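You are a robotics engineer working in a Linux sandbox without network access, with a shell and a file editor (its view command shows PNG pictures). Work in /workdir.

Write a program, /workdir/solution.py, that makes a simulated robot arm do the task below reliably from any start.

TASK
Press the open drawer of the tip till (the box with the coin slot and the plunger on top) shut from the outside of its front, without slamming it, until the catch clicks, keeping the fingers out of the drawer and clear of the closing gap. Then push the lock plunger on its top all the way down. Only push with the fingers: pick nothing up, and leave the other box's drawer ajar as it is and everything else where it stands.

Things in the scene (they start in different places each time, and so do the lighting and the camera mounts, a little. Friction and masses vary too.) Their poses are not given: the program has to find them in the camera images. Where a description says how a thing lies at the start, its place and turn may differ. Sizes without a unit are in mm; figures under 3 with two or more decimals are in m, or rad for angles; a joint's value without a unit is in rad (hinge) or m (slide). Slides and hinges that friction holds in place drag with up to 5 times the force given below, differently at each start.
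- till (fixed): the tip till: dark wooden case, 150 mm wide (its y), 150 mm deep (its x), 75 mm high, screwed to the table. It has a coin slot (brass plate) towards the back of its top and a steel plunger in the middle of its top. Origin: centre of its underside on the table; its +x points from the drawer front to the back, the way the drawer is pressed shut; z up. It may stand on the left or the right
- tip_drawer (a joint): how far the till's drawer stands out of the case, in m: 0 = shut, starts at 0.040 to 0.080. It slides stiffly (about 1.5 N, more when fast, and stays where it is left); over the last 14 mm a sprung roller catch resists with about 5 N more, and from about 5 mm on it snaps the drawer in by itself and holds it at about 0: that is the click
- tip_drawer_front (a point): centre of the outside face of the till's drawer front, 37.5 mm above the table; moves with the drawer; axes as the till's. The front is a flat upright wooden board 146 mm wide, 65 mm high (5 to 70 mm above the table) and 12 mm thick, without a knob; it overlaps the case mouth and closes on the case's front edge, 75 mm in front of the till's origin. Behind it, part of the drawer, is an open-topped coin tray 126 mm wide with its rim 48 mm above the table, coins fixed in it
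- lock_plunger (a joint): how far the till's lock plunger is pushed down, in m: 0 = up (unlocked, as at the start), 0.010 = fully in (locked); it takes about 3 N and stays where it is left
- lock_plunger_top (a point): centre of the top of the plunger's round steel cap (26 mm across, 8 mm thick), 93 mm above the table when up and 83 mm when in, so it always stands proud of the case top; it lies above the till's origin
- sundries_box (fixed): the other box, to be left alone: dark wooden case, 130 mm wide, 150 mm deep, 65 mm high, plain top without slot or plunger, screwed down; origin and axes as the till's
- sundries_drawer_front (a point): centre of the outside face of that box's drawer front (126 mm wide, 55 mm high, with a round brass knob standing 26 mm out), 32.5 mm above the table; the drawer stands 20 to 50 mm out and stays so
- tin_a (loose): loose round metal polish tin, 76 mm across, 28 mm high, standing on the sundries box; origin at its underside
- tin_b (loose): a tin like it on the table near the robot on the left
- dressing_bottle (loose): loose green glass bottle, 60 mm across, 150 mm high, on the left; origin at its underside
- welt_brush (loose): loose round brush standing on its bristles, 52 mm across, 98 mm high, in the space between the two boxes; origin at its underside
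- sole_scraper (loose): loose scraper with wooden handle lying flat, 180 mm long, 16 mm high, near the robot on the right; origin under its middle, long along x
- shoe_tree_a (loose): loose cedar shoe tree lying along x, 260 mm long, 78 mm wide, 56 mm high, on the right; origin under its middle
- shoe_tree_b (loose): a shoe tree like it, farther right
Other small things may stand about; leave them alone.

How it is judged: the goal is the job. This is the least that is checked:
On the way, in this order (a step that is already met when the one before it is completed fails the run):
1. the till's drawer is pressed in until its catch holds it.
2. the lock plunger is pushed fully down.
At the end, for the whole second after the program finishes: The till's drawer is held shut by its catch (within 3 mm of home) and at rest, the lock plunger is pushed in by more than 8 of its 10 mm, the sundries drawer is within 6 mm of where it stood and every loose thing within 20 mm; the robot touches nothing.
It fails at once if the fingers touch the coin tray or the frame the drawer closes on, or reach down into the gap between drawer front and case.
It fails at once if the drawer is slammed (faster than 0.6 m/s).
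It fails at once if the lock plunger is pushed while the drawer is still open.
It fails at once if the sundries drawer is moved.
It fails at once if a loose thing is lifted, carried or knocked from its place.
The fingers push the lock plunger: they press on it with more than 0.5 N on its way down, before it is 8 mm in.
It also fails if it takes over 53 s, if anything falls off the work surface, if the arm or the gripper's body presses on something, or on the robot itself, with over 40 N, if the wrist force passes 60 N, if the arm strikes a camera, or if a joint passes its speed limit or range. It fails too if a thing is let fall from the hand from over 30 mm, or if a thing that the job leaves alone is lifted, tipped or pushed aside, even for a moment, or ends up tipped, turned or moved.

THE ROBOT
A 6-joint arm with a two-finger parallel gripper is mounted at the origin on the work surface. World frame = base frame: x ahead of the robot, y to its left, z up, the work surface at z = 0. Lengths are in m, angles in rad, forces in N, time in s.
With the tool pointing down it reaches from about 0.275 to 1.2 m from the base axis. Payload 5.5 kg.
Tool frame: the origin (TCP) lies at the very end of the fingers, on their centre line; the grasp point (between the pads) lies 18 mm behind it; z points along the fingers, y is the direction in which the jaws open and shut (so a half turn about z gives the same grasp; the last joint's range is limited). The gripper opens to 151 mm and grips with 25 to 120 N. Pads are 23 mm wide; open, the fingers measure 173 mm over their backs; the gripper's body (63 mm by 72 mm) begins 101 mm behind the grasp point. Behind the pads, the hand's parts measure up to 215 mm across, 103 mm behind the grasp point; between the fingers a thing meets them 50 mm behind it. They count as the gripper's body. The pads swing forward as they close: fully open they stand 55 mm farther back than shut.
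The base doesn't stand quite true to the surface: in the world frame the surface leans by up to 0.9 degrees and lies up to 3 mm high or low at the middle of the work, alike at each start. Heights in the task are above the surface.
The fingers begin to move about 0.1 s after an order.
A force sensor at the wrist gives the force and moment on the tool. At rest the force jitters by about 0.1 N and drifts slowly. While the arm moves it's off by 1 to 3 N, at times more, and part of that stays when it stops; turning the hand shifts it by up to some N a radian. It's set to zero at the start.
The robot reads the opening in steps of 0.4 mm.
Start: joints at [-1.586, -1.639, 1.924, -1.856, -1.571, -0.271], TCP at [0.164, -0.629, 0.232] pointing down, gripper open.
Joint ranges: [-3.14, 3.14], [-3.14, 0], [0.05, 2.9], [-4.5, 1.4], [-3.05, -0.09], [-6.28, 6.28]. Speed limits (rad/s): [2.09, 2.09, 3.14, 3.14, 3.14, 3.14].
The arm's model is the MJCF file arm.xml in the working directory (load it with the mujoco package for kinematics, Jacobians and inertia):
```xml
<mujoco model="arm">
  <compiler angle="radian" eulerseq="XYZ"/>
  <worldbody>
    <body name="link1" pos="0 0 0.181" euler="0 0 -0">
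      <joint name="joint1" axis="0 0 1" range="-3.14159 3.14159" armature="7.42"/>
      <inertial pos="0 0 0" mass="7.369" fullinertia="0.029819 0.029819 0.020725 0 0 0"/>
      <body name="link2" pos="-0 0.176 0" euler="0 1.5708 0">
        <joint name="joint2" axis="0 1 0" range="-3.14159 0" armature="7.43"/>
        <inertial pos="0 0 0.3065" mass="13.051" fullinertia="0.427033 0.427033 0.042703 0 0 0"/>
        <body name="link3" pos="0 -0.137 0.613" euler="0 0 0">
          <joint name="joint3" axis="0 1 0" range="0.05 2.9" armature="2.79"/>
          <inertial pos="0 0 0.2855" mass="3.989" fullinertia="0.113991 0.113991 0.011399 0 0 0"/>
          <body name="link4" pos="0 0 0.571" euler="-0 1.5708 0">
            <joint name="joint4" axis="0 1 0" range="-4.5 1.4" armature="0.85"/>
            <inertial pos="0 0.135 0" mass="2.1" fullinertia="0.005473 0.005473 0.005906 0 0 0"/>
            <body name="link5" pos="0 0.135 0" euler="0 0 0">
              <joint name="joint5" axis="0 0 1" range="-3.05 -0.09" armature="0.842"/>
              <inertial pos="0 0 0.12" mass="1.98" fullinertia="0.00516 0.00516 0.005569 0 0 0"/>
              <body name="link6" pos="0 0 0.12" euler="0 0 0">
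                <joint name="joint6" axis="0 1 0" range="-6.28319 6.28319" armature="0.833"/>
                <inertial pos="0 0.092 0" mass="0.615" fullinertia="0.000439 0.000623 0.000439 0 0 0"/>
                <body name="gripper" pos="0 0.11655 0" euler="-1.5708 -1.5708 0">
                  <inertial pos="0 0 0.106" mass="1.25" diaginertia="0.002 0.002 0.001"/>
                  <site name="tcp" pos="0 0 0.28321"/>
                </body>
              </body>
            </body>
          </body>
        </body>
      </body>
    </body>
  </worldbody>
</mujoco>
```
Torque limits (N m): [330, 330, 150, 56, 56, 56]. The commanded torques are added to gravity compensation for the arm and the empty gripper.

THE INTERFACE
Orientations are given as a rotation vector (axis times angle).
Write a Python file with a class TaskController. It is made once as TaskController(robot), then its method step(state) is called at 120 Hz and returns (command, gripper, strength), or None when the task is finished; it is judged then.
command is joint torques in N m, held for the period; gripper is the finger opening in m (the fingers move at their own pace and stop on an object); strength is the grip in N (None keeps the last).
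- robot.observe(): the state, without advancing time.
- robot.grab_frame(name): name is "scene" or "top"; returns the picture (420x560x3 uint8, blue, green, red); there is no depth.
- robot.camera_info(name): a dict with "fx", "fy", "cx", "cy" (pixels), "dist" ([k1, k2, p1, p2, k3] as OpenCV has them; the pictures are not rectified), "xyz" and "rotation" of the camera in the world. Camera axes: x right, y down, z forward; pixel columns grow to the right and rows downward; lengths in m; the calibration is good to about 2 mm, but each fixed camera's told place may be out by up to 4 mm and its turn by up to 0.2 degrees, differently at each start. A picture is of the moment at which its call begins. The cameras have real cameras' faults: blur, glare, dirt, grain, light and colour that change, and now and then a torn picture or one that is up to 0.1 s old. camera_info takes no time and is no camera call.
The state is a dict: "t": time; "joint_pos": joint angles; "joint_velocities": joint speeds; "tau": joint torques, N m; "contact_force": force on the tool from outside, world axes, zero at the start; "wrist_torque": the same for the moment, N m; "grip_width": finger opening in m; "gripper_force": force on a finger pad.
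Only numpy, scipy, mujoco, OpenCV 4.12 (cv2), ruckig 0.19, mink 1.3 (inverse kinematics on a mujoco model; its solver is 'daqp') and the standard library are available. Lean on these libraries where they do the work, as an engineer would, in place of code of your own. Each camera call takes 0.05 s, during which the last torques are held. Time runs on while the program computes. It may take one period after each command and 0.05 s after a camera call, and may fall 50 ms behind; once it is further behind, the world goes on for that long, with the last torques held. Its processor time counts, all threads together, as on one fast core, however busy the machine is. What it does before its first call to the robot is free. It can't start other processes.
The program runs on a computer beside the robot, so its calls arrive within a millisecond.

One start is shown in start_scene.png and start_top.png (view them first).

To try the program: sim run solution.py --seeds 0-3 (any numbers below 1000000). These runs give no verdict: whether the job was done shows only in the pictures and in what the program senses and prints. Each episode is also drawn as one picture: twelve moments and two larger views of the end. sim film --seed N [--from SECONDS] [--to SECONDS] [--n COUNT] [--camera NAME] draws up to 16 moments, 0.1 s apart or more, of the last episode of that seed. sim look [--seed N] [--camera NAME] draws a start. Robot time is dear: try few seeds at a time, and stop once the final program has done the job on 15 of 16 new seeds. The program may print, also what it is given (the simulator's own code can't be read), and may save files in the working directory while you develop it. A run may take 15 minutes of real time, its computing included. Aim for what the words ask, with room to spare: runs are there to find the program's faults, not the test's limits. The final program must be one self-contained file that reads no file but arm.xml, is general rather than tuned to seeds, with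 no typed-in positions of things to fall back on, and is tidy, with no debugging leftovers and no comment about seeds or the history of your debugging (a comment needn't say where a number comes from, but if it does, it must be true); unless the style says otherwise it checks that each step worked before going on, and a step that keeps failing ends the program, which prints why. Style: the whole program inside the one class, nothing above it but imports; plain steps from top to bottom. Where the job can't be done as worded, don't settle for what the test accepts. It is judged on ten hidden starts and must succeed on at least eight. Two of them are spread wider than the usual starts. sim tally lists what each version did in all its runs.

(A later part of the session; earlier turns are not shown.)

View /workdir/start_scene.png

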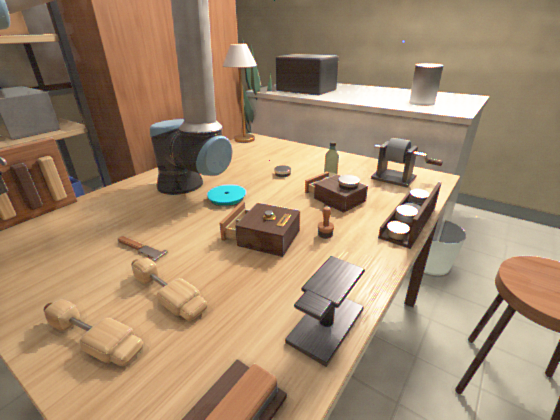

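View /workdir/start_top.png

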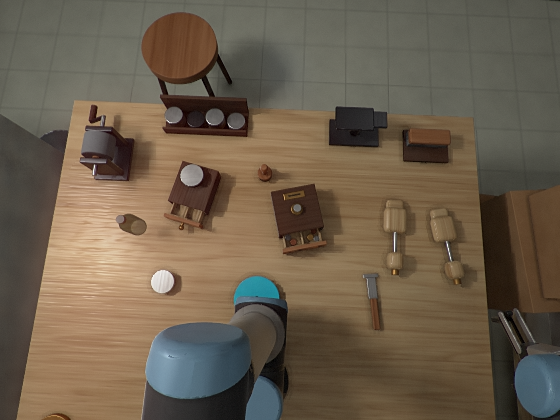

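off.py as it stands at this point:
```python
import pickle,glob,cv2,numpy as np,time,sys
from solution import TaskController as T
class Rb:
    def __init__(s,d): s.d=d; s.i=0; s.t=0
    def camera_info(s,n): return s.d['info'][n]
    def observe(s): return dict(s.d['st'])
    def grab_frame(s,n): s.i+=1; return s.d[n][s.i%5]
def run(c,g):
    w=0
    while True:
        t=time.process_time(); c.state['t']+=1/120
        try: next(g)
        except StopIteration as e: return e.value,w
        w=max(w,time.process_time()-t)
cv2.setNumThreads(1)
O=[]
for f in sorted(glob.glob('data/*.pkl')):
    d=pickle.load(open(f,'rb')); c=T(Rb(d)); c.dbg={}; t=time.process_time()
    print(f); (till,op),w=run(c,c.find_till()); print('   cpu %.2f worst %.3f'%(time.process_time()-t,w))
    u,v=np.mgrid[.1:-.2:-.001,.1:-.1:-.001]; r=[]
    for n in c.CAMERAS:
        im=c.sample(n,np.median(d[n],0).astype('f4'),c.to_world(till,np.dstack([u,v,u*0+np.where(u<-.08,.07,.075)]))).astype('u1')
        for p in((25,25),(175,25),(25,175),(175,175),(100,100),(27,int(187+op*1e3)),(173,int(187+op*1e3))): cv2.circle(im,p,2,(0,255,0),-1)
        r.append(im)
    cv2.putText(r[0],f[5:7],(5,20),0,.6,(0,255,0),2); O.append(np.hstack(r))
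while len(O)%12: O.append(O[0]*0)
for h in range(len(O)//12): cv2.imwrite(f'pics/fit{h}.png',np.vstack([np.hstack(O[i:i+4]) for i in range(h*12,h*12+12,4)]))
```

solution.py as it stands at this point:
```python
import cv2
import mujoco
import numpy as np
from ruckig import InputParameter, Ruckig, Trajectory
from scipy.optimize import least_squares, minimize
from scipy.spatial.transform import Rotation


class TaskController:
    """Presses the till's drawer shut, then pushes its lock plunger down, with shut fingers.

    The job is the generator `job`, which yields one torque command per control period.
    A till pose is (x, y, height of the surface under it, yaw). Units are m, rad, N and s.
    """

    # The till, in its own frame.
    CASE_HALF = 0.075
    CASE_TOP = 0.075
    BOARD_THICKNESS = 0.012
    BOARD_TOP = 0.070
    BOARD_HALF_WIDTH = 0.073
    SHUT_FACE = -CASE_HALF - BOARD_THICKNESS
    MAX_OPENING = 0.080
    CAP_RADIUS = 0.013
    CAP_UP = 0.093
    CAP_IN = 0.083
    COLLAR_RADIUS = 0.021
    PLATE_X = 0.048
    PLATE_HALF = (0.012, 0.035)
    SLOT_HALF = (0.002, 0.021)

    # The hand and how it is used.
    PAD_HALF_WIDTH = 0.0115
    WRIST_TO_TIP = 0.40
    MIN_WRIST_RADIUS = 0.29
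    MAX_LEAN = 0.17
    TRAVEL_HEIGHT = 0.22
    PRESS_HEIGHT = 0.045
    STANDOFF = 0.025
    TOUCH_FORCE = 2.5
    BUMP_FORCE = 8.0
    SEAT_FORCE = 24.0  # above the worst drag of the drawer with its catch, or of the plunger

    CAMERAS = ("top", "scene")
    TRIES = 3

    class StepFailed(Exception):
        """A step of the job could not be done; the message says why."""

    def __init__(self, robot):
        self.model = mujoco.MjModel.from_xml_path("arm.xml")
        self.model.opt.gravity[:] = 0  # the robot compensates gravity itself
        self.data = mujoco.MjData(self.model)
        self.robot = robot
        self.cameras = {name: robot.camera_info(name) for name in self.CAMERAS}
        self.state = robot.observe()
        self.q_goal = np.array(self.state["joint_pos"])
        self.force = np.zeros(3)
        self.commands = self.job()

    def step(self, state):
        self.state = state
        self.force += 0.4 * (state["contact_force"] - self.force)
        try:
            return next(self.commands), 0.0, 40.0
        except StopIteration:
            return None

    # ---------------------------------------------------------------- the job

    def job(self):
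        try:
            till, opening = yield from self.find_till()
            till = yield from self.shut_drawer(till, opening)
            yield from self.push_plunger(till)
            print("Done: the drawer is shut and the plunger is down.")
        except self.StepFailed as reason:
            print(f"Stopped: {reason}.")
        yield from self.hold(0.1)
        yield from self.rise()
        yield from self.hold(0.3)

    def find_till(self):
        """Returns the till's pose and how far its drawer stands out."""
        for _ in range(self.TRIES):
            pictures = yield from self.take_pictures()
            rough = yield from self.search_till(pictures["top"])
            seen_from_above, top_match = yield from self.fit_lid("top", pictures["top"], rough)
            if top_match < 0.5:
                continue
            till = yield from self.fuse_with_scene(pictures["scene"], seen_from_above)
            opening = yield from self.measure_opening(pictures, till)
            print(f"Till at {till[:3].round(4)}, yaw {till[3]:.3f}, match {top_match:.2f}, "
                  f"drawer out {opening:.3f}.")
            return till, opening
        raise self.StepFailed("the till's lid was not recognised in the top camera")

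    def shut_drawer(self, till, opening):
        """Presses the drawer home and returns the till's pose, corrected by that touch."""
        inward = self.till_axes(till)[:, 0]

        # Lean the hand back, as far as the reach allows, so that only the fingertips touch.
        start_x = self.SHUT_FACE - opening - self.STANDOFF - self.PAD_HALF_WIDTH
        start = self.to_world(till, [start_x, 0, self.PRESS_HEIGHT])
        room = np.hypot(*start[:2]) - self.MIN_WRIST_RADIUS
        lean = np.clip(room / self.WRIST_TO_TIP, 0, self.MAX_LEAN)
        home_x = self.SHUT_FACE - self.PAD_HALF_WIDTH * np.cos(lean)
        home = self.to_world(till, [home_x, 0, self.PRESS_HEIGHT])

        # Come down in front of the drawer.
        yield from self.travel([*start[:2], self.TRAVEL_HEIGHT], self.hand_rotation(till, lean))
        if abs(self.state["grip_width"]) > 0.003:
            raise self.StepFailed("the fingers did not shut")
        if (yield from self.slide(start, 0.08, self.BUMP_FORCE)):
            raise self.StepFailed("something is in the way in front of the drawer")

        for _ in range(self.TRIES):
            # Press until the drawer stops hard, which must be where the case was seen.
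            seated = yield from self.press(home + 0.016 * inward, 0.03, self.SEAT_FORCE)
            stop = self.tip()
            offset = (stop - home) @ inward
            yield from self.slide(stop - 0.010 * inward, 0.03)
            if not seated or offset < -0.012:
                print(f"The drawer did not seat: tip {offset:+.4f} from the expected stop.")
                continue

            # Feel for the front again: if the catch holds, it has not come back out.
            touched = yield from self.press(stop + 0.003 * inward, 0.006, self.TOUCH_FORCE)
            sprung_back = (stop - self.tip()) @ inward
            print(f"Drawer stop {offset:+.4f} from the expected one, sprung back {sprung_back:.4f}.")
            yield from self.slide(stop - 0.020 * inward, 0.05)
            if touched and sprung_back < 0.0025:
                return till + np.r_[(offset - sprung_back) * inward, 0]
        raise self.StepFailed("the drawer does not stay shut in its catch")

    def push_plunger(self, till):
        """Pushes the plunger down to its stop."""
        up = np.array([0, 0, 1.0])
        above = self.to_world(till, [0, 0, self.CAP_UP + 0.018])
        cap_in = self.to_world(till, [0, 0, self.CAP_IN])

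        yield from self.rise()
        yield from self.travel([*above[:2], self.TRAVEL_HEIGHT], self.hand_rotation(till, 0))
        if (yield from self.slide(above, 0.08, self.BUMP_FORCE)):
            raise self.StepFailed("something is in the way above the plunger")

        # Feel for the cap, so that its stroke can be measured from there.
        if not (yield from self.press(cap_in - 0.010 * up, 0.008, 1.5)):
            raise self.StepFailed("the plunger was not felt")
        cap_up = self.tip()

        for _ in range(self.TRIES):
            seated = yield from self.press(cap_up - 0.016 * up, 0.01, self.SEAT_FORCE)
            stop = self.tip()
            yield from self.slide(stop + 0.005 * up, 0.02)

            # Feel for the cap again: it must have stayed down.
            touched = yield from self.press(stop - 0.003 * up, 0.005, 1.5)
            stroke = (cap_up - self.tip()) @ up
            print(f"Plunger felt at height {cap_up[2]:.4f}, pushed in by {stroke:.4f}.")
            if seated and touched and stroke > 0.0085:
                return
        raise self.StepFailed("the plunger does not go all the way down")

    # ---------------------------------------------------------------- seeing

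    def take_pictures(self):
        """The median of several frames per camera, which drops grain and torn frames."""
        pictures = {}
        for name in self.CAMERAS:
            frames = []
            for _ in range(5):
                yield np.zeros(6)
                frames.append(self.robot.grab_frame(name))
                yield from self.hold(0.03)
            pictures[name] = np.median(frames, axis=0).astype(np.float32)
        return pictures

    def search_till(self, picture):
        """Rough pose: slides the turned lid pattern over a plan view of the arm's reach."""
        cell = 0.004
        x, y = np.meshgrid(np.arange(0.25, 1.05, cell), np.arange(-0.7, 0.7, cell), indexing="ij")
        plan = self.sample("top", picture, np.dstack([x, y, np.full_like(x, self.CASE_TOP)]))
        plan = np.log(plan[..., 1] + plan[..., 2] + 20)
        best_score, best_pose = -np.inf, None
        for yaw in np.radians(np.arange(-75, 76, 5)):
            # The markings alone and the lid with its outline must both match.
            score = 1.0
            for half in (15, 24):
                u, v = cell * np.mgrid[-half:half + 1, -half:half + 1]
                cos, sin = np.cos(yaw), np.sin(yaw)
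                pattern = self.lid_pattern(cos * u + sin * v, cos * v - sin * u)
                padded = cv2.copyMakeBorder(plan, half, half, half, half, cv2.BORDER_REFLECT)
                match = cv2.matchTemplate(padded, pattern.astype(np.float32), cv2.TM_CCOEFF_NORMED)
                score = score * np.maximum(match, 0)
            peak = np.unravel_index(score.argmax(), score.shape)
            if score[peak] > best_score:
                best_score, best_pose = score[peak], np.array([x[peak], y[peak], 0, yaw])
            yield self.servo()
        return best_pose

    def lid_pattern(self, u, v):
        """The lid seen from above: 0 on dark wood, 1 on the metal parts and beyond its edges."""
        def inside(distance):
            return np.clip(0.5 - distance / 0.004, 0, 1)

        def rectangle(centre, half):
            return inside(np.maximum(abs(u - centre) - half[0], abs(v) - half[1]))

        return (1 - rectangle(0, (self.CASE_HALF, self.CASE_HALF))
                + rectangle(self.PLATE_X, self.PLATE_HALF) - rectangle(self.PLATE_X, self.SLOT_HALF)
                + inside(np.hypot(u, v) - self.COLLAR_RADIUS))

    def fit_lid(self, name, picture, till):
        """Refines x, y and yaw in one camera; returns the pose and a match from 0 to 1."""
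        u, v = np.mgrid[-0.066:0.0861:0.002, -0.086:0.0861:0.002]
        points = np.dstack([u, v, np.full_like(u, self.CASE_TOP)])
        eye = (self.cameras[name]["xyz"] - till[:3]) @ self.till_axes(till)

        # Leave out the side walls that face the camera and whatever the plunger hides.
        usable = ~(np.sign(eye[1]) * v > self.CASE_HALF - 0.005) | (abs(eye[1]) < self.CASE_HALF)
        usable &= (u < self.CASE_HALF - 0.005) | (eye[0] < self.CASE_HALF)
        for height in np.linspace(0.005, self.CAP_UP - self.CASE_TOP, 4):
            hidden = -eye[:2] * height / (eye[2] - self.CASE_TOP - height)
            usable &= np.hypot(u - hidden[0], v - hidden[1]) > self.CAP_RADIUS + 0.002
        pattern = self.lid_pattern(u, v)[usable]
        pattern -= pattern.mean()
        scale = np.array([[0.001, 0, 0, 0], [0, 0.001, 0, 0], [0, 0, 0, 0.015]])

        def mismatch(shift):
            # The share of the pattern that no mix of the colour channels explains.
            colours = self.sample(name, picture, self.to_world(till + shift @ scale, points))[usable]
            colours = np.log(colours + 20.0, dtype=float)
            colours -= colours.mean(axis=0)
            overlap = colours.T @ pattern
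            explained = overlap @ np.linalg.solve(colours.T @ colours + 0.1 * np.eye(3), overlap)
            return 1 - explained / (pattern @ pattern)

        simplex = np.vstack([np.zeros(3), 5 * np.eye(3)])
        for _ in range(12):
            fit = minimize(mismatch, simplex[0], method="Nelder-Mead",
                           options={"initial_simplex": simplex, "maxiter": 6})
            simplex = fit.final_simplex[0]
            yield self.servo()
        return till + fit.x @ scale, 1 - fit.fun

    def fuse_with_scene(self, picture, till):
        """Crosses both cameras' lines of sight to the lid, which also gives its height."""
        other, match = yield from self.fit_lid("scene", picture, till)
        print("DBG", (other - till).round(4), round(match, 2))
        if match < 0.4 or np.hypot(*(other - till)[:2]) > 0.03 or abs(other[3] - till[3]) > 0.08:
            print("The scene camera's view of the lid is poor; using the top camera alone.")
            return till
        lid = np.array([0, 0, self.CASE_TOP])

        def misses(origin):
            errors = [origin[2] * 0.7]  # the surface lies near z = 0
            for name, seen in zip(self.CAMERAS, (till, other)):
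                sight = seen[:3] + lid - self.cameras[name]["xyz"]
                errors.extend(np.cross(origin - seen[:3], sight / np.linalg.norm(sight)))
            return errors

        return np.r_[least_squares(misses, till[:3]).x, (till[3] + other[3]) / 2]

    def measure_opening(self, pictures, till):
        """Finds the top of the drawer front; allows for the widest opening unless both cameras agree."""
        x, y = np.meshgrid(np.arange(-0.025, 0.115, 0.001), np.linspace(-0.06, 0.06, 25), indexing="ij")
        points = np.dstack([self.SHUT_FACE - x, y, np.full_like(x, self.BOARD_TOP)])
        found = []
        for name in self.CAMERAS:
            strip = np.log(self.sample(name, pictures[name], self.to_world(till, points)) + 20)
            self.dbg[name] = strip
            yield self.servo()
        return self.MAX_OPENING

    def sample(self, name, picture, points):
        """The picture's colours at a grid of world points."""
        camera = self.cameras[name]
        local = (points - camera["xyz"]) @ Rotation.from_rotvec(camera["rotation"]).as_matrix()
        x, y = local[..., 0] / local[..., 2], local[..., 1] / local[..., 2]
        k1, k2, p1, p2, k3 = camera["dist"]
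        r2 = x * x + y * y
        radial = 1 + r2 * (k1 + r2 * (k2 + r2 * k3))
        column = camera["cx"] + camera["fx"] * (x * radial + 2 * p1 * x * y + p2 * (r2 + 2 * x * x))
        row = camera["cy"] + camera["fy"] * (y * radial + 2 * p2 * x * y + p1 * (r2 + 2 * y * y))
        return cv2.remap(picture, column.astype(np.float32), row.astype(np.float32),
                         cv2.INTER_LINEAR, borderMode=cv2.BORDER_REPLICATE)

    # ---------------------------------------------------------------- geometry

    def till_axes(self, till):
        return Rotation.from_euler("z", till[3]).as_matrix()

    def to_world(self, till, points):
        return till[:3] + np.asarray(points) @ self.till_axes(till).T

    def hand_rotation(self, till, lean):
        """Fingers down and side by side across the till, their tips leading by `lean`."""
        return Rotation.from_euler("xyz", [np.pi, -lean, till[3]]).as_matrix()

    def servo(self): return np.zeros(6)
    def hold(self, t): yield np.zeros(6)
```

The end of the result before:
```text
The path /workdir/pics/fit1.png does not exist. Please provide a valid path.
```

```bash
cd /workdir; python - <<'E'
s=open('solution.py').read()
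a=s.index('    def search_till'); b=s.index('    def lid_pattern')
s=s[:a]+'''    def search_till(self, picture):
        """A few rough poses: slides the turned lid pattern over a plan view of the arm's reach."""
        cell = 0.004
        x, y = np.meshgrid(np.arange(0.25, 1.05, cell), np.arange(-0.7, 0.7, cell), indexing="ij")
        plan = self.sample("top", picture, np.dstack([x, y, np.full_like(x, self.CASE_TOP)]))
        blue, green, red = cv2.split(np.log(plan + 20))
        yaws = np.radians(np.arange(-75, 76, 6))
        candidates = []
        for channel in (green + red, green - blue):  # brightness, and yellowness against glare
            scores = np.ones((len(yaws), *x.shape))
            for score, yaw in zip(scores, yaws):
                # The markings alone and the lid with its outline must both match.
                for half in (15, 24):
                    u, v = cell * np.mgrid[-half:half + 1, -half:half + 1]
                    cos, sin = np.cos(yaw), np.sin(yaw)
                    pattern = self.lid_pattern(cos * u + sin * v, cos * v - sin * u)
                    padded = cv2.copyMakeBorder(channel, half, half, half, half, cv2.BORDER_REFLECT)
                    match = cv2.matchTemplate(padded, np.float32(pattern), cv2.TM_CCOEFF_NORMED)
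                    score *= np.maximum(match, 0)
                yield self.servo()
            for _ in range(2):
                turn, i, j = np.unravel_index(scores.argmax(), scores.shape)
                candidates.append(np.array([x[i, j], y[i, j], 0, yaws[turn]]))
                scores[:, np.hypot(x - x[i, j], y - y[i, j]) < self.CASE_HALF] = 0
                yield self.servo()
        return candidates

'''+s[b:]
s=s.replace('''            rough = yield from self.search_till(pictures["top"])
            seen_from_above, top_match = yield from self.fit_lid("top", pictures["top"], rough)
''','''            fits = []
            for rough in (yield from self.search_till(pictures["top"])):
                fits.append((yield from self.fit_lid("top", pictures["top"], rough)))
            print("DBG",[(f[0][:2].round(3).tolist(),round(float(f[1]),2)) for f in fits])
            seen_from_above, top_match = max(fits, key=lambda fit: fit[1])
''').replace("top_match < 0.5","top_match < 0.4")
open('solution.py','w').write(s)
E
OMP_NUM_THREADS=1 python off.py | paste - - - - -
```

```text
data/00.pkl	DBG [([0.617, 0.263], 0.81), ([0.614, -0.162], 0.42), ([0.617, 0.263], 0.81), ([0.545, -0.005], 0.19)]	DBG [-0.0151  0.017   0.      0.0047] 0.74	Till at [0.6128 0.2608 0.0066], yaw -0.236, match 0.81, drawer out 0.080.	   cpu 0.71 worst 0.039
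data/01.pkl	DBG [([0.617, -0.13], 0.89), ([0.845, -0.291], 0.47), ([0.617, -0.13], 0.89), ([0.254, 0.014], 0.19)]	DBG [ 0.005  -0.0102  0.      0.0166] 0.68	Till at [ 0.6178 -0.132  -0.0035], yaw 0.234, match 0.89, drawer out 0.080.	   cpu 0.70 worst 0.035
data/02.pkl	DBG [([0.583, 0.177], 0.91), ([0.628, -0.127], 0.32), ([0.583, 0.177], 0.91), ([0.256, 0.012], 0.24)]	DBG [-0.0101  0.0071  0.     -0.0018] 0.7	Till at [0.58   0.1753 0.0036], yaw -0.204, match 0.91, drawer out 0.080.	   cpu 0.68 worst 0.036
data/03.pkl	DBG [([0.58, -0.204], 0.88), ([0.253, 0.012], 0.23), ([0.58, -0.204], 0.88), ([0.897, 0.292], 0.21)]	DBG [ 0.0027 -0.0018  0.      0.0277] 0.77	Till at [ 0.581  -0.2046 -0.0011], yaw 0.054, match 0.88, drawer out 0.080.	   cpu 0.67 worst 0.037
data/04.pkl	DBG [([0.588, 0.301], 0.85), ([0.251, 0.011], 0.07), ([0.588, 0.301], 0.85), ([0.254, 0.009], 0.19)]	DBG [-0.0098  0.0158  0.     -0.0286] 0.61	Till at [0.5866 0.3005 0.0048], yaw -0.233, match 0.85, drawer out 0.080.	   cpu 0.67 worst 0.027
data/05.pkl	DBG [([0.602, -0.2], 0.9), ([0.256, 0.008], 0.18), ([0.602, -0.2], 0.9), ([0.284, 0.627], 0.23)]	DBG [ 0.0028 -0.0033  0.      0.0164] 0.76	Till at [ 0.603  -0.2009 -0.0015], yaw -0.100, match 0.90, drawer out 0.080.	   cpu 0.71 worst 0.041
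data/06.pkl	DBG [([0.568, 0.239], 0.82), ([0.724, 0.551], 0.29), ([0.568, 0.239], 0.82), ([0.253, 0.012], 0.16)]	DBG [-0.0033  0.0077  0.     -0.0239] 0.46	Till at [0.5676 0.2393 0.0021], yaw -0.066, match 0.82, drawer out 0.080.	   cpu 0.70 worst 0.044
data/07.pkl	DBG [([0.618, -0.066], 0.8), ([0.252, 0.011], 0.23), ([0.618, -0.066], 0.8), ([0.252, 0.011], 0.23)]	DBG [0.0018 0.0017 0.     0.0099] 0.55	Till at [ 0.6194 -0.0652 -0.    ], yaw -0.123, match 0.80, drawer out 0.080.	   cpu 0.71 worst 0.036
data/08.pkl	DBG [([0.609, 0.183], 0.88), ([0.253, 0.013], 0.12), ([0.255, 0.013], 0.21), ([0.609, 0.183], 0.88)]	DBG [ 0.0049 -0.0073  0.      0.0283] 0.8	Till at [ 0.6098  0.1835 -0.0024], yaw 0.150, match 0.88, drawer out 0.080.	   cpu 0.66 worst 0.038
data/09.pkl	DBG [([0.67, -0.126], 0.75), ([0.662, 0.175], 0.38), ([0.67, -0.126], 0.75), ([0.277, -0.014], 0.23)]	DBG [-0.0082  0.0026  0.      0.007 ] 0.67	Till at [ 0.6668 -0.1268  0.0026], yaw 0.147, match 0.75, drawer out 0.080.	   cpu 0.74 worst 0.042
data/10.pkl	DBG [([0.648, 0.144], 0.87), ([0.617, -0.233], 0.48), ([0.648, 0.144], 0.87), ([0.258, 0.015], 0.27)]	DBG [-0.0028  0.0094  0.      0.0091] 0.8	Till at [0.6477 0.1448 0.0025], yaw -0.173, match 0.87, drawer out 0.080.	   cpu 0.69 worst 0.042
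data/11.pkl	DBG [([0.594, 0.235], 0.93), ([0.599, -0.167], 0.42), ([0.594, 0.235], 0.93), ([0.6, -0.17], 0.36)]	DBG [-0.002  -0.0001  0.      0.0078] 0.73	Till at [5.926e-01 2.349e-01 4.000e-04], yaw -0.235, match 0.93, drawer out 0.080.	   cpu 0.67 worst 0.036
data/12.pkl	DBG [([0.254, 0.02], 0.09), ([0.675, -0.192], 0.93), ([0.675, -0.192], 0.93), ([0.907, 0.291], 0.12)]	DBG [ 0.005  -0.0085  0.      0.016 ] 0.87	Till at [ 0.6761 -0.1937 -0.0034], yaw -0.158, match 0.93, drawer out 0.080.	   cpu 0.68 worst 0.036
data/13.pkl	DBG [([0.665, -0.133], 0.79), ([0.255, 0.016], 0.23), ([0.665, -0.133], 0.79), ([0.254, 0.016], 0.26)]	DBG [-0.004  -0.0018  0.      0.0165] 0.7	Till at [ 6.635e-01 -1.339e-01  6.000e-04], yaw -0.111, match 0.79, drawer out 0.080.	   cpu 0.69 worst 0.036
data/14.pkl	DBG [([0.868, 0.337], 0.34), ([0.711, 0.559], 0.3), ([0.676, -0.235], 0.38), ([0.249, 0.018], 0.27)]	DBG [([0.868, 0.337], 0.34), ([0.711, 0.559], 0.3), ([0.676, -0.235], 0.38), ([0.249, 0.018], 0.27)]	DBG [([0.868, 0.337], 0.34), ([0.711, 0.559], 0.3), ([0.676, -0.235], 0.38), ([0.249, 0.018], 0.27)]	
Traceback (most recent call last):
  File "/workdir/off.py", line 19, in <module>
    print(f); (till,op),w=run(c,c.find_till()); print('   cpu %.2f worst %.3f'%(time.process_time()-t,w))
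                          ~~~^^^^^^^^^^^^^^^^^
  File "/workdir/off.py", line 12, in run
    try: next(g)
         ~~~~^^^
  File "/workdir/solution.py", line 99, in find_till
    raise self.StepFailed("the till's lid was not recognised in the top camera")
solution.TaskController.StepFailed: the till's lid was not recognised in the top camera
```

```bash
cd /workdir; python - <<'E'
s=open('solution.py').read()
a=s.index('        pattern = self.lid_pattern(u, v)[usable]'); b=s.index('    def fuse_with_scene')
s=s[:a]+'''        pattern = self.lid_pattern(u, v)
        from_centre = np.maximum(abs(u), abs(v))
        markings = usable & (from_centre < 0.068)
        outline = usable & (from_centre > 0.063)
        scale = np.array([[0.001, 0, 0, 0], [0, 0.001, 0, 0], [0, 0, 0, 0.015]])

        def matches(shift):
            # For markings and outline: the share of the pattern that a mix of the colours explains.
            colours = self.sample(name, picture, self.to_world(till + shift @ scale, points))
            shares = []
            for part in (markings, outline):
                seen = np.log(colours[part] + 20.0, dtype=float)
                seen -= seen.mean(axis=0)
                wanted = pattern[part] - pattern[part].mean()
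                overlap = seen.T @ wanted
                mix = np.linalg.solve(seen.T @ seen + 0.1 * np.eye(3), overlap)
                shares.append(overlap @ mix / (wanted @ wanted))
            return np.array(shares)

        simplex = np.vstack([np.zeros(3), 5 * np.eye(3)])
        for _ in range(15):
            fit = minimize(lambda shift: -matches(shift) @ [1, 0.5], simplex[0], method="Nelder-Mead",
                           options={"initial_simplex": simplex, "maxiter": 5})
            simplex = fit.final_simplex[0]
            yield self.servo()
        return till + fit.x @ scale, matches(fit.x)[0]

'''+s[b:]
s=s.replace('''and a match from 0 to 1."""''','''and the markings' match, 0 to 1."""''')
open('solution.py','w').write(s)
E
OMP_NUM_THREADS=1 python off.py | paste - - - - - | cut -c1-260
```

View /workdir/pics/fit1.png

```text
data/00.pkl	DBG [([0.617, 0.263], 0.86), ([0.614, -0.159], 0.3), ([0.617, 0.263], 0.86), ([0.542, -0.011], 0.25)]	DBG [-0.0144  0.0157  0.      0.0142] 0.71	Till at [0.6128 0.2612 0.0062], yaw -0.236, match 0.86, drawer out 0.080.	   cpu 0.83 worst 0.045
data/01.pkl	DBG [([0.617, -0.13], 0.92), ([0.841, -0.304], 0.11), ([0.617, -0.13], 0.92), ([0.272, -0.024], 0.42)]	DBG [ 0.0055 -0.0107  0.      0.016 ] 0.89	Till at [ 0.6177 -0.1319 -0.0037], yaw 0.231, match 0.92, drawer out 0.080.	   cpu 0.81 worst 0.033
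data/02.pkl	DBG [([0.583, 0.177], 0.88), ([0.628, -0.129], 0.26), ([0.583, 0.177], 0.88), ([0.258, 0.008], 0.14)]	DBG [-0.0103  0.0044  0.      0.0115] 0.73	Till at [0.5795 0.1748 0.0032], yaw -0.197, match 0.88, drawer out 0.080.	   cpu 0.82 worst 0.036
data/03.pkl	DBG [([0.58, -0.204], 0.91), ([0.244, 0.016], 0.11), ([0.58, -0.204], 0.91), ([0.934, 0.269], 0.36)]	DBG [ 0.0026 -0.0029  0.      0.0399] 0.73	Till at [ 0.5809 -0.2046 -0.0013], yaw 0.055, match 0.91, drawer out 0.080.	   cpu 0.84 worst 0.035
data/04.pkl	DBG [([0.588, 0.3], 0.91), ([0.246, 0.016], 0.16), ([0.588, 0.3], 0.92), ([0.28, -0.028], 0.4)]	DBG [-0.0088  0.0156  0.     -0.0211] 0.55	Till at [0.5867 0.3001 0.0046], yaw -0.224, match 0.92, drawer out 0.080.	   cpu 0.78 worst 0.028
data/05.pkl	DBG [([0.602, -0.2], 0.9), ([0.245, 0.016], 0.15), ([0.602, -0.2], 0.9), ([0.214, 0.553], 0.1)]	DBG [ 0.0031 -0.0037  0.      0.0221] 0.75	Till at [ 0.6031 -0.2006 -0.0016], yaw -0.103, match 0.90, drawer out 0.080.	   cpu 0.83 worst 0.039
data/06.pkl	DBG [([0.568, 0.239], 0.82), ([0.722, 0.553], 0.25), ([0.568, 0.239], 0.82), ([0.253, 0.008], 0.16)]	DBG [-0.0007  0.0059  0.      0.0158] 0.55	Till at [0.5683 0.2397 0.0012], yaw -0.049, match 0.82, drawer out 0.080.	   cpu 0.81 worst 0.042
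data/07.pkl	DBG [([0.618, -0.066], 0.88), ([0.281, -0.028], 0.4), ([0.618, -0.066], 0.88), ([0.281, -0.028], 0.4)]	DBG [0.0016 0.0011 0.     0.0193] 0.57	Till at [ 6.193e-01 -6.510e-02 -1.000e-04], yaw -0.121, match 0.88, drawer out 0.080.	   cpu 0.80 worst 0.
data/08.pkl	DBG [([0.609, 0.183], 0.89), ([0.244, 0.026], 0.17), ([0.257, 0.018], 0.24), ([0.609, 0.183], 0.89)]	DBG [ 0.0052 -0.0072  0.      0.0197] 0.77	Till at [ 0.6102  0.1834 -0.0024], yaw 0.145, match 0.89, drawer out 0.080.	   cpu 0.82 worst 0.037
data/09.pkl	DBG [([0.67, -0.125], 0.68), ([0.663, 0.166], 0.21), ([0.67, -0.125], 0.68), ([0.291, -0.017], 0.13)]	DBG [-0.0083  0.0024  0.      0.018 ] 0.76	Till at [ 0.6668 -0.1262  0.0026], yaw 0.150, match 0.68, drawer out 0.080.	   cpu 0.82 worst 0.040
data/10.pkl	DBG [([0.647, 0.144], 0.9), ([0.617, -0.232], 0.3), ([0.647, 0.144], 0.9), ([0.281, -0.028], 0.45)]	DBG [-0.0024  0.0091  0.      0.0042] 0.81	Till at [0.6476 0.1448 0.0023], yaw -0.175, match 0.90, drawer out 0.080.	   cpu 0.81 worst 0.039
data/11.pkl	DBG [([0.594, 0.235], 0.87), ([0.599, -0.175], 0.29), ([0.594, 0.235], 0.87), ([0.599, -0.174], 0.29)]	DBG [-0.0018 -0.0007  0.      0.021 ] 0.67	Till at [5.927e-01 2.349e-01 3.000e-04], yaw -0.230, match 0.87, drawer out 0.080.	   cpu 0.82 worst 0
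data/12.pkl	DBG [([0.244, 0.04], 0.12), ([0.675, -0.192], 0.91), ([0.675, -0.192], 0.91), ([0.907, 0.291], 0.26)]	DBG [ 0.0051 -0.0083  0.      0.0137] 0.82	Till at [ 0.6762 -0.1938 -0.0034], yaw -0.161, match 0.91, drawer out 0.080.	   cpu 0.79 worst 0.036
data/13.pkl	DBG [([0.666, -0.132], 0.83), ([0.241, 0.007], 0.23), ([0.666, -0.132], 0.83), ([0.259, 0.015], 0.17)]	DBG [-0.0041 -0.0024  0.      0.0238] 0.85	Till at [ 6.635e-01 -1.337e-01  5.000e-04], yaw -0.113, match 0.83, drawer out 0.080.	   cpu 0.82 wors
data/14.pkl	DBG [([0.868, 0.338], 0.24), ([0.724, 0.558], 0.28), ([0.676, -0.235], 0.86), ([0.253, 0.018], 0.15)]	DBG [ 0.0007 -0.0038  0.      0.0202] 0.79	Till at [ 0.6754 -0.2358 -0.0011], yaw 0.180, match 0.86, drawer out 0.080.	   cpu 0.80 worst 0.035
data/15.pkl	DBG [([0.604, 0.109], 0.9), ([0.25, 0.015], 0.09), ([0.604, 0.109], 0.9), ([0.253, 0.017], 0.15)]	DBG [-0.0008 -0.0009  0.      0.0198] 0.72	Till at [0.604 0.109 0.   ], yaw -0.219, match 0.90, drawer out 0.080.	   cpu 0.87 worst 0.038
data/16.pkl	DBG [([0.64, -0.179], 0.85), ([0.242, 0.061], 0.19), ([0.64, -0.179], 0.85), ([0.252, 0.011], 0.14)]	DBG [0.0074 0.0009 0.     0.0063] 0.77	Till at [ 0.643  -0.1779 -0.0017], yaw -0.075, match 0.85, drawer out 0.080.	   cpu 0.79 worst 0.036
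data/17.pkl	DBG [([0.567, 0.123], 0.91), ([0.825, -0.538], 0.11), ([0.567, 0.123], 0.91), ([0.906, 0.31], 0.17)]	DBG [ 0.0046 -0.0067  0.      0.0107] 0.4	The scene camera's view of the lid is poor; using the top camera alone.	Till at [0.5669 0.1227 0.    ], y
   cpu 0.79 worst 0.033	data/18.pkl	DBG [([0.705, -0.134], 0.89), ([0.283, -0.027], 0.43), ([0.705, -0.134], 0.89), ([0.256, 0.013], 0.16)]	DBG [ 0.0057 -0.0031  0.     -0.0085] 0.82	Till at [ 0.7074 -0.1343 -0.0022], yaw -0.220, match 0.89, drawer out 0.080.
   cpu 0.79 worst 0.035	data/19.pkl	DBG [([0.673, -0.179], 0.91), ([0.251, 0.028], 0.09), ([0.673, -0.179], 0.91), ([0.257, 0.017], 0.15)]	DBG [-0.0038 -0.005   0.      0.0144] 0.89	Till at [ 6.706e-01 -1.807e-01 -2.000e-04], yaw -0.211, match 0.91, drawer out
   cpu 0.85 worst 0.040	data/20.pkl	DBG [([0.576, -0.347], 0.85), ([0.246, 0.018], 0.16), ([0.577, -0.347], 0.86), ([0.255, 0.013], 0.16)]	DBG [ 0.0047 -0.0036  0.      0.0094] 0.88	Till at [ 0.5777 -0.3479 -0.0021], yaw 0.011, match 0.86, drawer out 0.080.
   cpu 0.81 worst 0.034	data/21.pkl	DBG [([0.672, 0.182], 0.87), ([0.247, 0.02], 0.11), ([0.258, 0.02], 0.15), ([0.672, 0.182], 0.87)]	DBG [-0.0114  0.0057  0.      0.0211] 0.58	Till at [0.667  0.1805 0.0038], yaw -0.199, match 0.87, drawer out 0.080.
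   cpu 0.81 worst 0.033	data/22.pkl	DBG [([0.56, -0.099], 0.91), ([0.244, 0.016], 0.09), ([0.56, -0.099], 0.91), ([0.244, 0.016], 0.09)]	DBG [-0.      0.0016  0.      0.0317] 0.83	Till at [ 5.603e-01 -9.890e-02  3.000e-04], yaw 0.090, match 0.91, drawer out 0.
   cpu 0.79 worst 0.034	data/23.pkl	DBG [([0.615, 0.106], 0.91), ([0.251, 0.013], 0.09), ([0.615, 0.106], 0.91), ([0.254, 0.011], 0.13)]	DBG [-0.0037  0.0073  0.      0.0104] 0.75	Till at [0.6141 0.1065 0.0023], yaw -0.192, match 0.91, drawer out 0.080.
   cpu 0.80 worst 0.029
```

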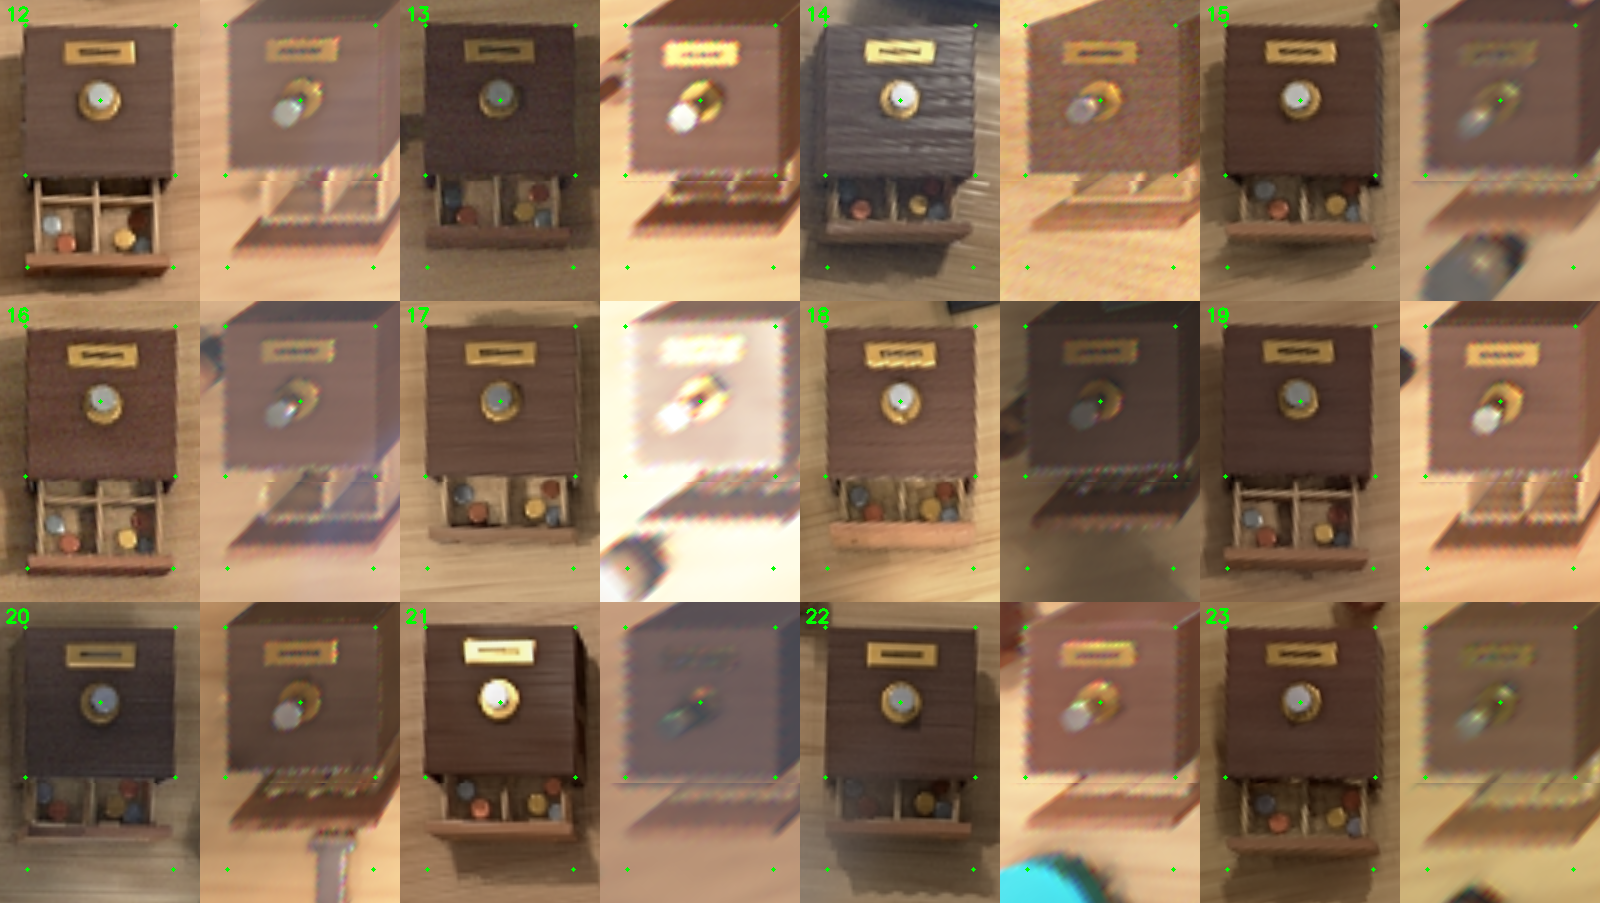

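```bash
cd /workdir; python - <<'E'
s=open('solution.py').read()
a=s.index('    def measure_opening'); b=s.index('    def sample(')
s=s[:a]+'''    def measure_opening(self, pictures, till):
        """Finds the drawer front's top edges; assumes the widest opening unless both cameras agree."""
        out, across = np.mgrid[0.015:0.1051:0.001, -0.06:0.0601:0.005]
        points = np.dstack([self.SHUT_FACE - out, across, np.full_like(out, self.BOARD_TOP)])
        steps = {}
        for name in self.CAMERAS:
            profile = np.log(self.sample(name, pictures[name], self.to_world(till, points)) + 20)
            profile = profile.mean(axis=1)
            steps[name] = profile[6:] - profile[:-6]

        # From above both edges of the board show; from behind it is dark against the table.
        thickness = round(self.BOARD_THICKNESS / 0.001)
        openings = out[3 + thickness:-3, 0]
        edges = np.linalg.norm(steps["top"], axis=1)
        from_above = openings[np.argmax(edges[thickness:] * edges[:-thickness])]
        from_behind = openings[np.argmax(steps["scene"][thickness:].sum(axis=1))]
        print("DBG", round(from_above, 3), round(from_behind, 3))
        if abs(from_above - from_behind) > 0.010:
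            return self.MAX_OPENING
        return max(from_above, from_behind)

'''+s[b:]
s=s.replace("opening = yield from self.measure_opening","opening = self.measure_opening")
s=s.replace("(till[3] + other[3]) / 2]","till[3]]").replace("top_match < 0.4","top_match < 0.55")
s=s.replace('''        print("DBG", (other - till).round(4), round(match, 2))\n''','').replace('''            print("DBG",[(f[0][:2].round(3).tolist(),round(float(f[1]),2)) for f in fits])\n''','')
a=s.index('    def servo(self)')
s=s[:a]+'''    def kinematics(self, q):
        """Position and rotation of the fingertips at joint angles q."""
        self.data.qpos[:] = q
        mujoco.mj_kinematics(self.model, self.data)
        site = self.data.site("tcp")
        return site.xpos.copy(), site.xmat.reshape(3, 3).copy()

    def tip(self):
        return self.kinematics(self.state["joint_pos"])[0]

    def joints_for(self, position, rotation, guess):
        """The joint angles near `guess` that give this fingertip pose."""
        def error(q):
            reached, turned = self.kinematics(q)
            return np.r_[reached - position, Rotation.from_matrix(turned @ rotation.T).as_rotvec()]

        def jacobian(q):
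            self.kinematics(q)
            mujoco.mj_comPos(self.model, self.data)
            rows = np.zeros((6, 6))
            mujoco.mj_jacSite(self.model, self.data, rows[:3], rows[3:], self.model.site("tcp").id)
            return rows

        fit = least_squares(error, guess, jacobian, method="lm", xtol=1e-7)
        low, high = self.model.jnt_range.T
        if fit.cost > 1e-9 or np.any(fit.x < low + 0.03) or np.any(fit.x > high - 0.03):
            raise self.StepFailed(f"the arm cannot reach {np.round(position, 3)}")
        return fit.x

    # ---------------------------------------------------------------- moving

    def servo(self, speed=0.0, acceleration=0.0):
        """Computed torque that tracks the joint goal."""
        self.data.qpos[:] = self.state["joint_pos"]
        self.data.qvel[:] = self.state["joint_velocities"]
        mujoco.mj_forward(self.model, self.data)
        wanted = acceleration + 900 * (self.q_goal - self.data.qpos) + 50 * (speed - self.data.qvel)
        torque = np.zeros(6)
        mujoco.mj_mulM(self.model, self.data, torque, wanted)
        return torque + self.data.qfrc_bias

    def hold(self, duration):
        end = self.state["t"] + duration
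        while self.state["t"] < end:
            yield self.servo()

    def profile(self, start, end, speed, acceleration):
        """Yields position, speed and acceleration along a smooth move, by the robot's clock."""
        count = len(start)
        request = InputParameter(count)
        request.current_position, request.target_position = list(start), list(end)
        request.max_velocity = [speed] * count
        request.max_acceleration = [acceleration] * count
        request.max_jerk = [8 * acceleration] * count
        trajectory = Trajectory(count)
        Ruckig(count).calculate(request, trajectory)
        began, elapsed = self.state["t"], 0.0
        while elapsed < trajectory.duration:
            elapsed = min(self.state["t"] - began, trajectory.duration)
            yield np.array(trajectory.at_time(elapsed))

    def travel(self, position, rotation):
        """A joint-space move, for use above everything on the table."""
        here = self.kinematics(self.q_goal)[0]
        guess = self.q_goal.copy()
        guess[0] += np.arctan2(position[1], position[0]) - np.arctan2(here[1], here[0])
        target = self.joints_for(position, rotation, guess)
        for self.q_goal, speed, acceleration in self.profile(self.q_goal, target, 0.9, 1.5):
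            yield self.servo(speed, acceleration)

    def slide(self, target, speed, force_limit=None):
        """Moves the tips in a straight line; returns True if stopped by `force_limit` against them."""
        start, rotation = self.kinematics(self.q_goal)
        length = np.linalg.norm(target - start)
        direction = (target - start) / max(length, 1e-9)
        if force_limit is not None:
            yield from self.hold(0.15)
        unloaded = self.force.copy()
        for (distance,), (pace,), _ in self.profile([0.0], [length], speed, 0.4):
            if force_limit is not None and (unloaded - self.force) @ direction > force_limit:
                return True
            self.q_goal = self.joints_for(start + distance * direction, rotation, self.q_goal)
            ahead = self.joints_for(start + (distance + 0.001) * direction, rotation, self.q_goal)
            yield self.servo((ahead - self.q_goal) * pace / 0.001)
        return False

    def rise(self):
        x, y, z = self.kinematics(self.q_goal)[0]
        if z < self.TRAVEL_HEIGHT - 0.001:
            yield from self.slide(np.array([x, y, self.TRAVEL_HEIGHT]), 0.15)
'''
s=s.replace("self.press(","self.slide(")
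open('solution.py','w').write(s)
E
OMP_NUM_THREADS=1 python off.py | grep -v poor | paste - - - - | cut -c1-260
```

View /workdir/pics/fit0.png

```text
data/00.pkl	DBG 0.061 0.067	Till at [0.6128 0.2612 0.0062], yaw -0.243, match 0.86, drawer out 0.067.	   cpu 0.83 worst 0.046
data/01.pkl	DBG 0.05 0.046	Till at [ 0.6177 -0.1319 -0.0037], yaw 0.223, match 0.92, drawer out 0.050.	   cpu 0.82 worst 0.032
data/02.pkl	DBG 0.059 0.052	Till at [0.5795 0.1748 0.0032], yaw -0.203, match 0.88, drawer out 0.059.	   cpu 0.81 worst 0.036
data/03.pkl	DBG 0.067 0.065	Till at [ 0.5809 -0.2046 -0.0013], yaw 0.035, match 0.91, drawer out 0.067.	   cpu 0.83 worst 0.036
data/04.pkl	DBG 0.054 0.056	Till at [0.5867 0.3001 0.0046], yaw -0.214, match 0.92, drawer out 0.056.	   cpu 0.80 worst 0.027
data/05.pkl	DBG 0.056 0.035	Till at [ 0.6031 -0.2006 -0.0016], yaw -0.114, match 0.90, drawer out 0.080.	   cpu 0.81 worst 0.041
data/06.pkl	DBG 0.051 0.039	Till at [0.5683 0.2397 0.0012], yaw -0.057, match 0.82, drawer out 0.080.	   cpu 0.85 worst 0.044
data/07.pkl	DBG 0.04 0.038	Till at [ 6.193e-01 -6.510e-02 -1.000e-04], yaw -0.131, match 0.88, drawer out 0.040.	   cpu 0.84 worst 0.035
data/08.pkl	DBG 0.07 0.054	Till at [ 0.6102  0.1834 -0.0024], yaw 0.135, match 0.89, drawer out 0.080.	   cpu 0.86 worst 0.035
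data/09.pkl	DBG 0.086 0.065	Till at [ 0.6668 -0.1262  0.0026], yaw 0.141, match 0.68, drawer out 0.080.	   cpu 0.85 worst 0.043
data/10.pkl	DBG 0.049 0.035	Till at [0.6476 0.1448 0.0023], yaw -0.177, match 0.90, drawer out 0.080.	   cpu 0.83 worst 0.043
data/11.pkl	DBG 0.05 0.043	Till at [5.927e-01 2.349e-01 3.000e-04], yaw -0.241, match 0.87, drawer out 0.050.	   cpu 0.81 worst 0.038
data/12.pkl	DBG 0.091 0.059	Till at [ 0.6762 -0.1938 -0.0034], yaw -0.168, match 0.91, drawer out 0.080.	   cpu 0.83 worst 0.038
data/13.pkl	DBG 0.063 0.037	Till at [ 6.635e-01 -1.337e-01  5.000e-04], yaw -0.124, match 0.83, drawer out 0.080.	   cpu 0.86 worst 0.039
data/14.pkl	DBG 0.045 0.043	Till at [ 0.6754 -0.2358 -0.0011], yaw 0.170, match 0.86, drawer out 0.045.	   cpu 0.82 worst 0.037
data/15.pkl	DBG 0.047 0.033	Till at [0.604 0.109 0.   ], yaw -0.229, match 0.90, drawer out 0.080.	   cpu 0.82 worst 0.035
data/16.pkl	DBG 0.09 0.056	Till at [ 0.643  -0.1779 -0.0017], yaw -0.079, match 0.85, drawer out 0.080.	   cpu 0.83 worst 0.037
data/17.pkl	DBG 0.04 0.03	Till at [0.5669 0.1227 0.    ], yaw -0.066, match 0.91, drawer out 0.080.	   cpu 0.80 worst 0.033
data/18.pkl	DBG 0.033 0.03	Till at [ 0.7074 -0.1343 -0.0022], yaw -0.215, match 0.89, drawer out 0.033.	   cpu 0.82 worst 0.036
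data/19.pkl	DBG 0.071 0.059	Till at [ 6.706e-01 -1.807e-01 -2.000e-04], yaw -0.219, match 0.91, drawer out 0.080.	   cpu 0.88 worst 0.042
data/20.pkl	DBG 0.046 0.03	Till at [ 0.5777 -0.3479 -0.0021], yaw 0.007, match 0.86, drawer out 0.080.	   cpu 0.83 worst 0.035
data/21.pkl	DBG 0.043 0.038	Till at [0.667  0.1805 0.0038], yaw -0.209, match 0.87, drawer out 0.043.	   cpu 0.83 worst 0.035
data/22.pkl	DBG 0.042 0.039	Till at [ 5.603e-01 -9.890e-02  3.000e-04], yaw 0.074, match 0.91, drawer out 0.042.	   cpu 0.81 worst 0.032
data/23.pkl	DBG 0.058 0.057	Till at [0.6141 0.1065 0.0023], yaw -0.198, match 0.91, drawer out 0.058.	   cpu 0.82 worst 0.033
```

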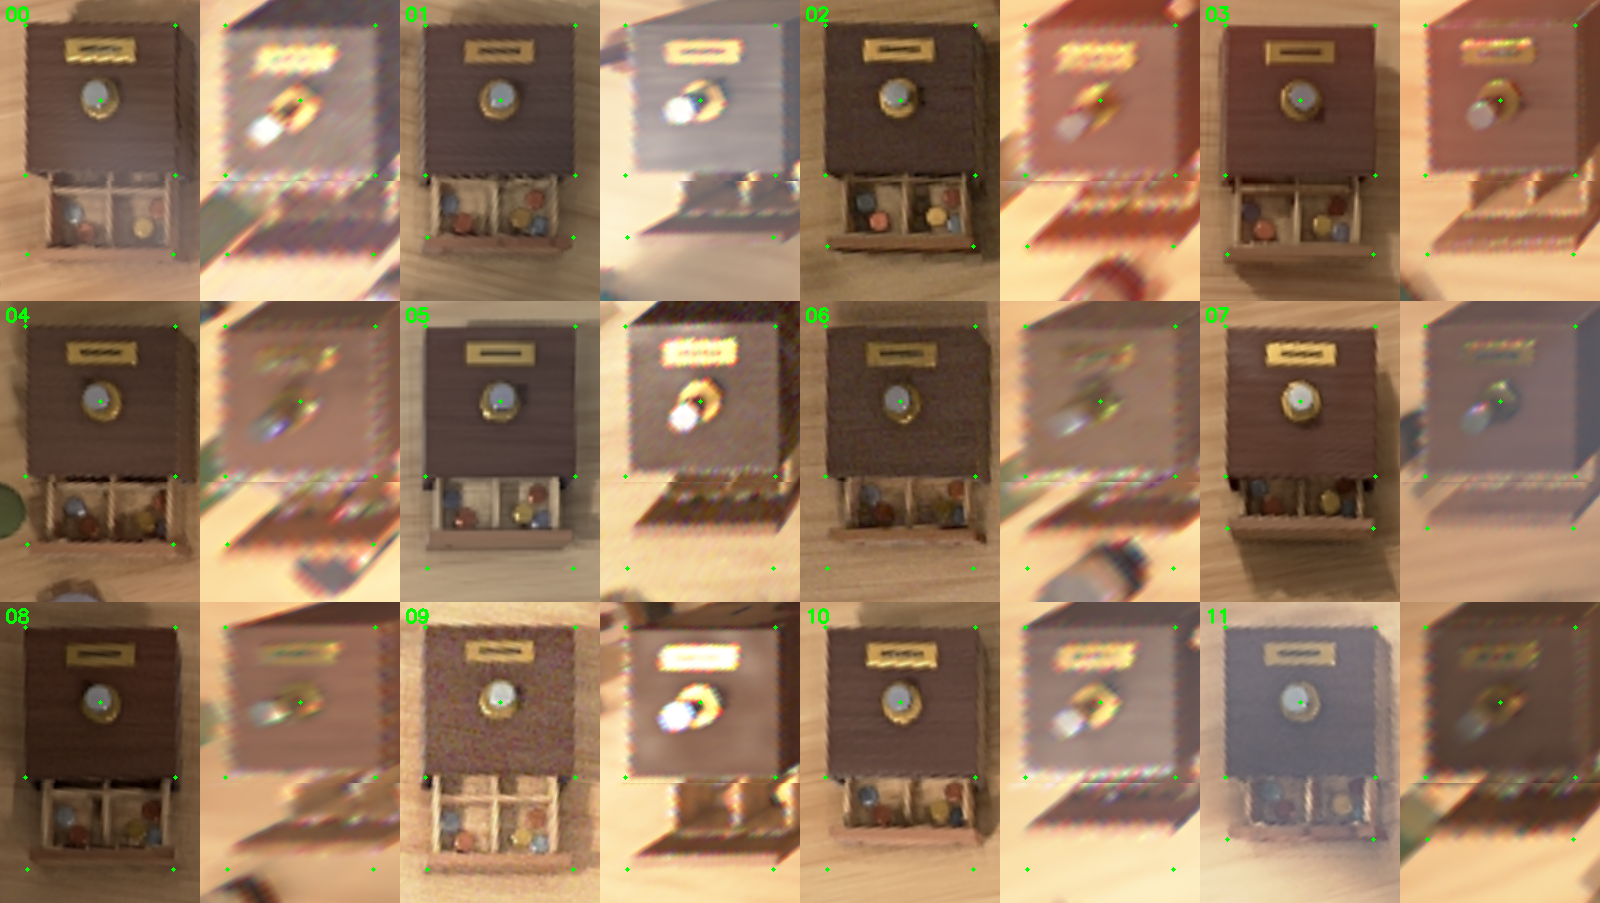

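```bash
cd /workdir; python - <<'E'
s=open('solution.py').read()
a=s.index('    def measure_opening'); b=s.index('    def sample(')
s=s[:a]+s[b:]
s=s.replace("till, opening = yield from self.find_till()","till = yield from self.find_till()").replace("shut_drawer(till, opening)","shut_drawer(till)").replace("shut_drawer(self, till, opening)","shut_drawer(self, till)")
s=s.replace('''"""Returns the till's pose and how far its drawer stands out."""''','''"""Returns the till's pose, found by the coin plate and plunger collar on its lid."""''')
a=s.index('            opening = self.measure'); b=s.index('        raise self.StepFailed("the till\'s lid')
s=s[:a]+'''            print(f"Till at {till[:3].round(3)}, yaw {till[3]:.3f}, match {top_match:.2f}.")
            return till
'''+s[b:]
s=s.replace("self.SHUT_FACE - opening -","self.SHUT_FACE - self.MAX_OPENING -").replace("    BOARD_TOP = 0.070\n    BOARD_HALF_WIDTH = 0.073\n","").replace("PRESS_HEIGHT = 0.045","PRESS_HEIGHT = 0.047  # on the drawer front, and above a tin that may stand before it")
s=s.replace("# Come down in front of the drawer.","# Come down beyond where the widest open drawer would reach.")
open('solution.py','w').write(s)
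E
cat > mklog.sh <<'E'
cat solution.py > logged.py; cat >> logged.py <<'F'

import pickle
_step=TaskController.step
def step(s,st):
    r=_step(s,st)
    if not hasattr(s,'L'): s.L=[]
    s.L.append(np.r_[st['t'],s.tip(),s.kinematics(s.q_goal)[0],st['contact_force']])
    if r is None:
        n='log_%.5f.npy'%s.cameras['top']['xyz'][0]; np.save('/workdir/'+n,np.array(s.L)); print(n)
    return r
TaskController.step=step
F
E
sh mklog.sh; sim run logged.py --seeds 3-4
```

```text
seed 3: ran (27.62 s)
  peaks (forces smoothed over 0.04 s; joint_speed as a share of its limit): {'wrist_N': 29.97, 'joint_speed': 0.29}
  printed:
    Till at [ 0.581 -0.205 -0.001], yaw 0.037, match 0.90.
    The drawer did not seat: tip -0.0142 from the expected stop.
    Drawer stop -0.0007 from the expected one, sprung back 0.0005.
    Plunger felt at height 0.0900, pushed in by 0.0101.
    Done: the drawer is shut and the plunger is down.
    log_0.30656.npy
seed 4: ran (27.42 s)
  peaks (forces smoothed over 0.04 s; joint_speed as a share of its limit): {'wrist_N': 29.89, 'joint_speed': 0.43}
  printed:
    Till at [0.587 0.3   0.005], yaw -0.214, match 0.91.
    Drawer stop +0.0026 from the expected one, sprung back 0.0005.
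    Plunger felt at height 0.0960, pushed in by 0.0100.
    Done: the drawer is shut and the plunger is down.
    log_0.28427.npy
seed 3 drawn, picture: /workdir/pics/film_28_3.png
seed 4 drawn, picture: /workdir/pics/film_28_4.png
2 run
```

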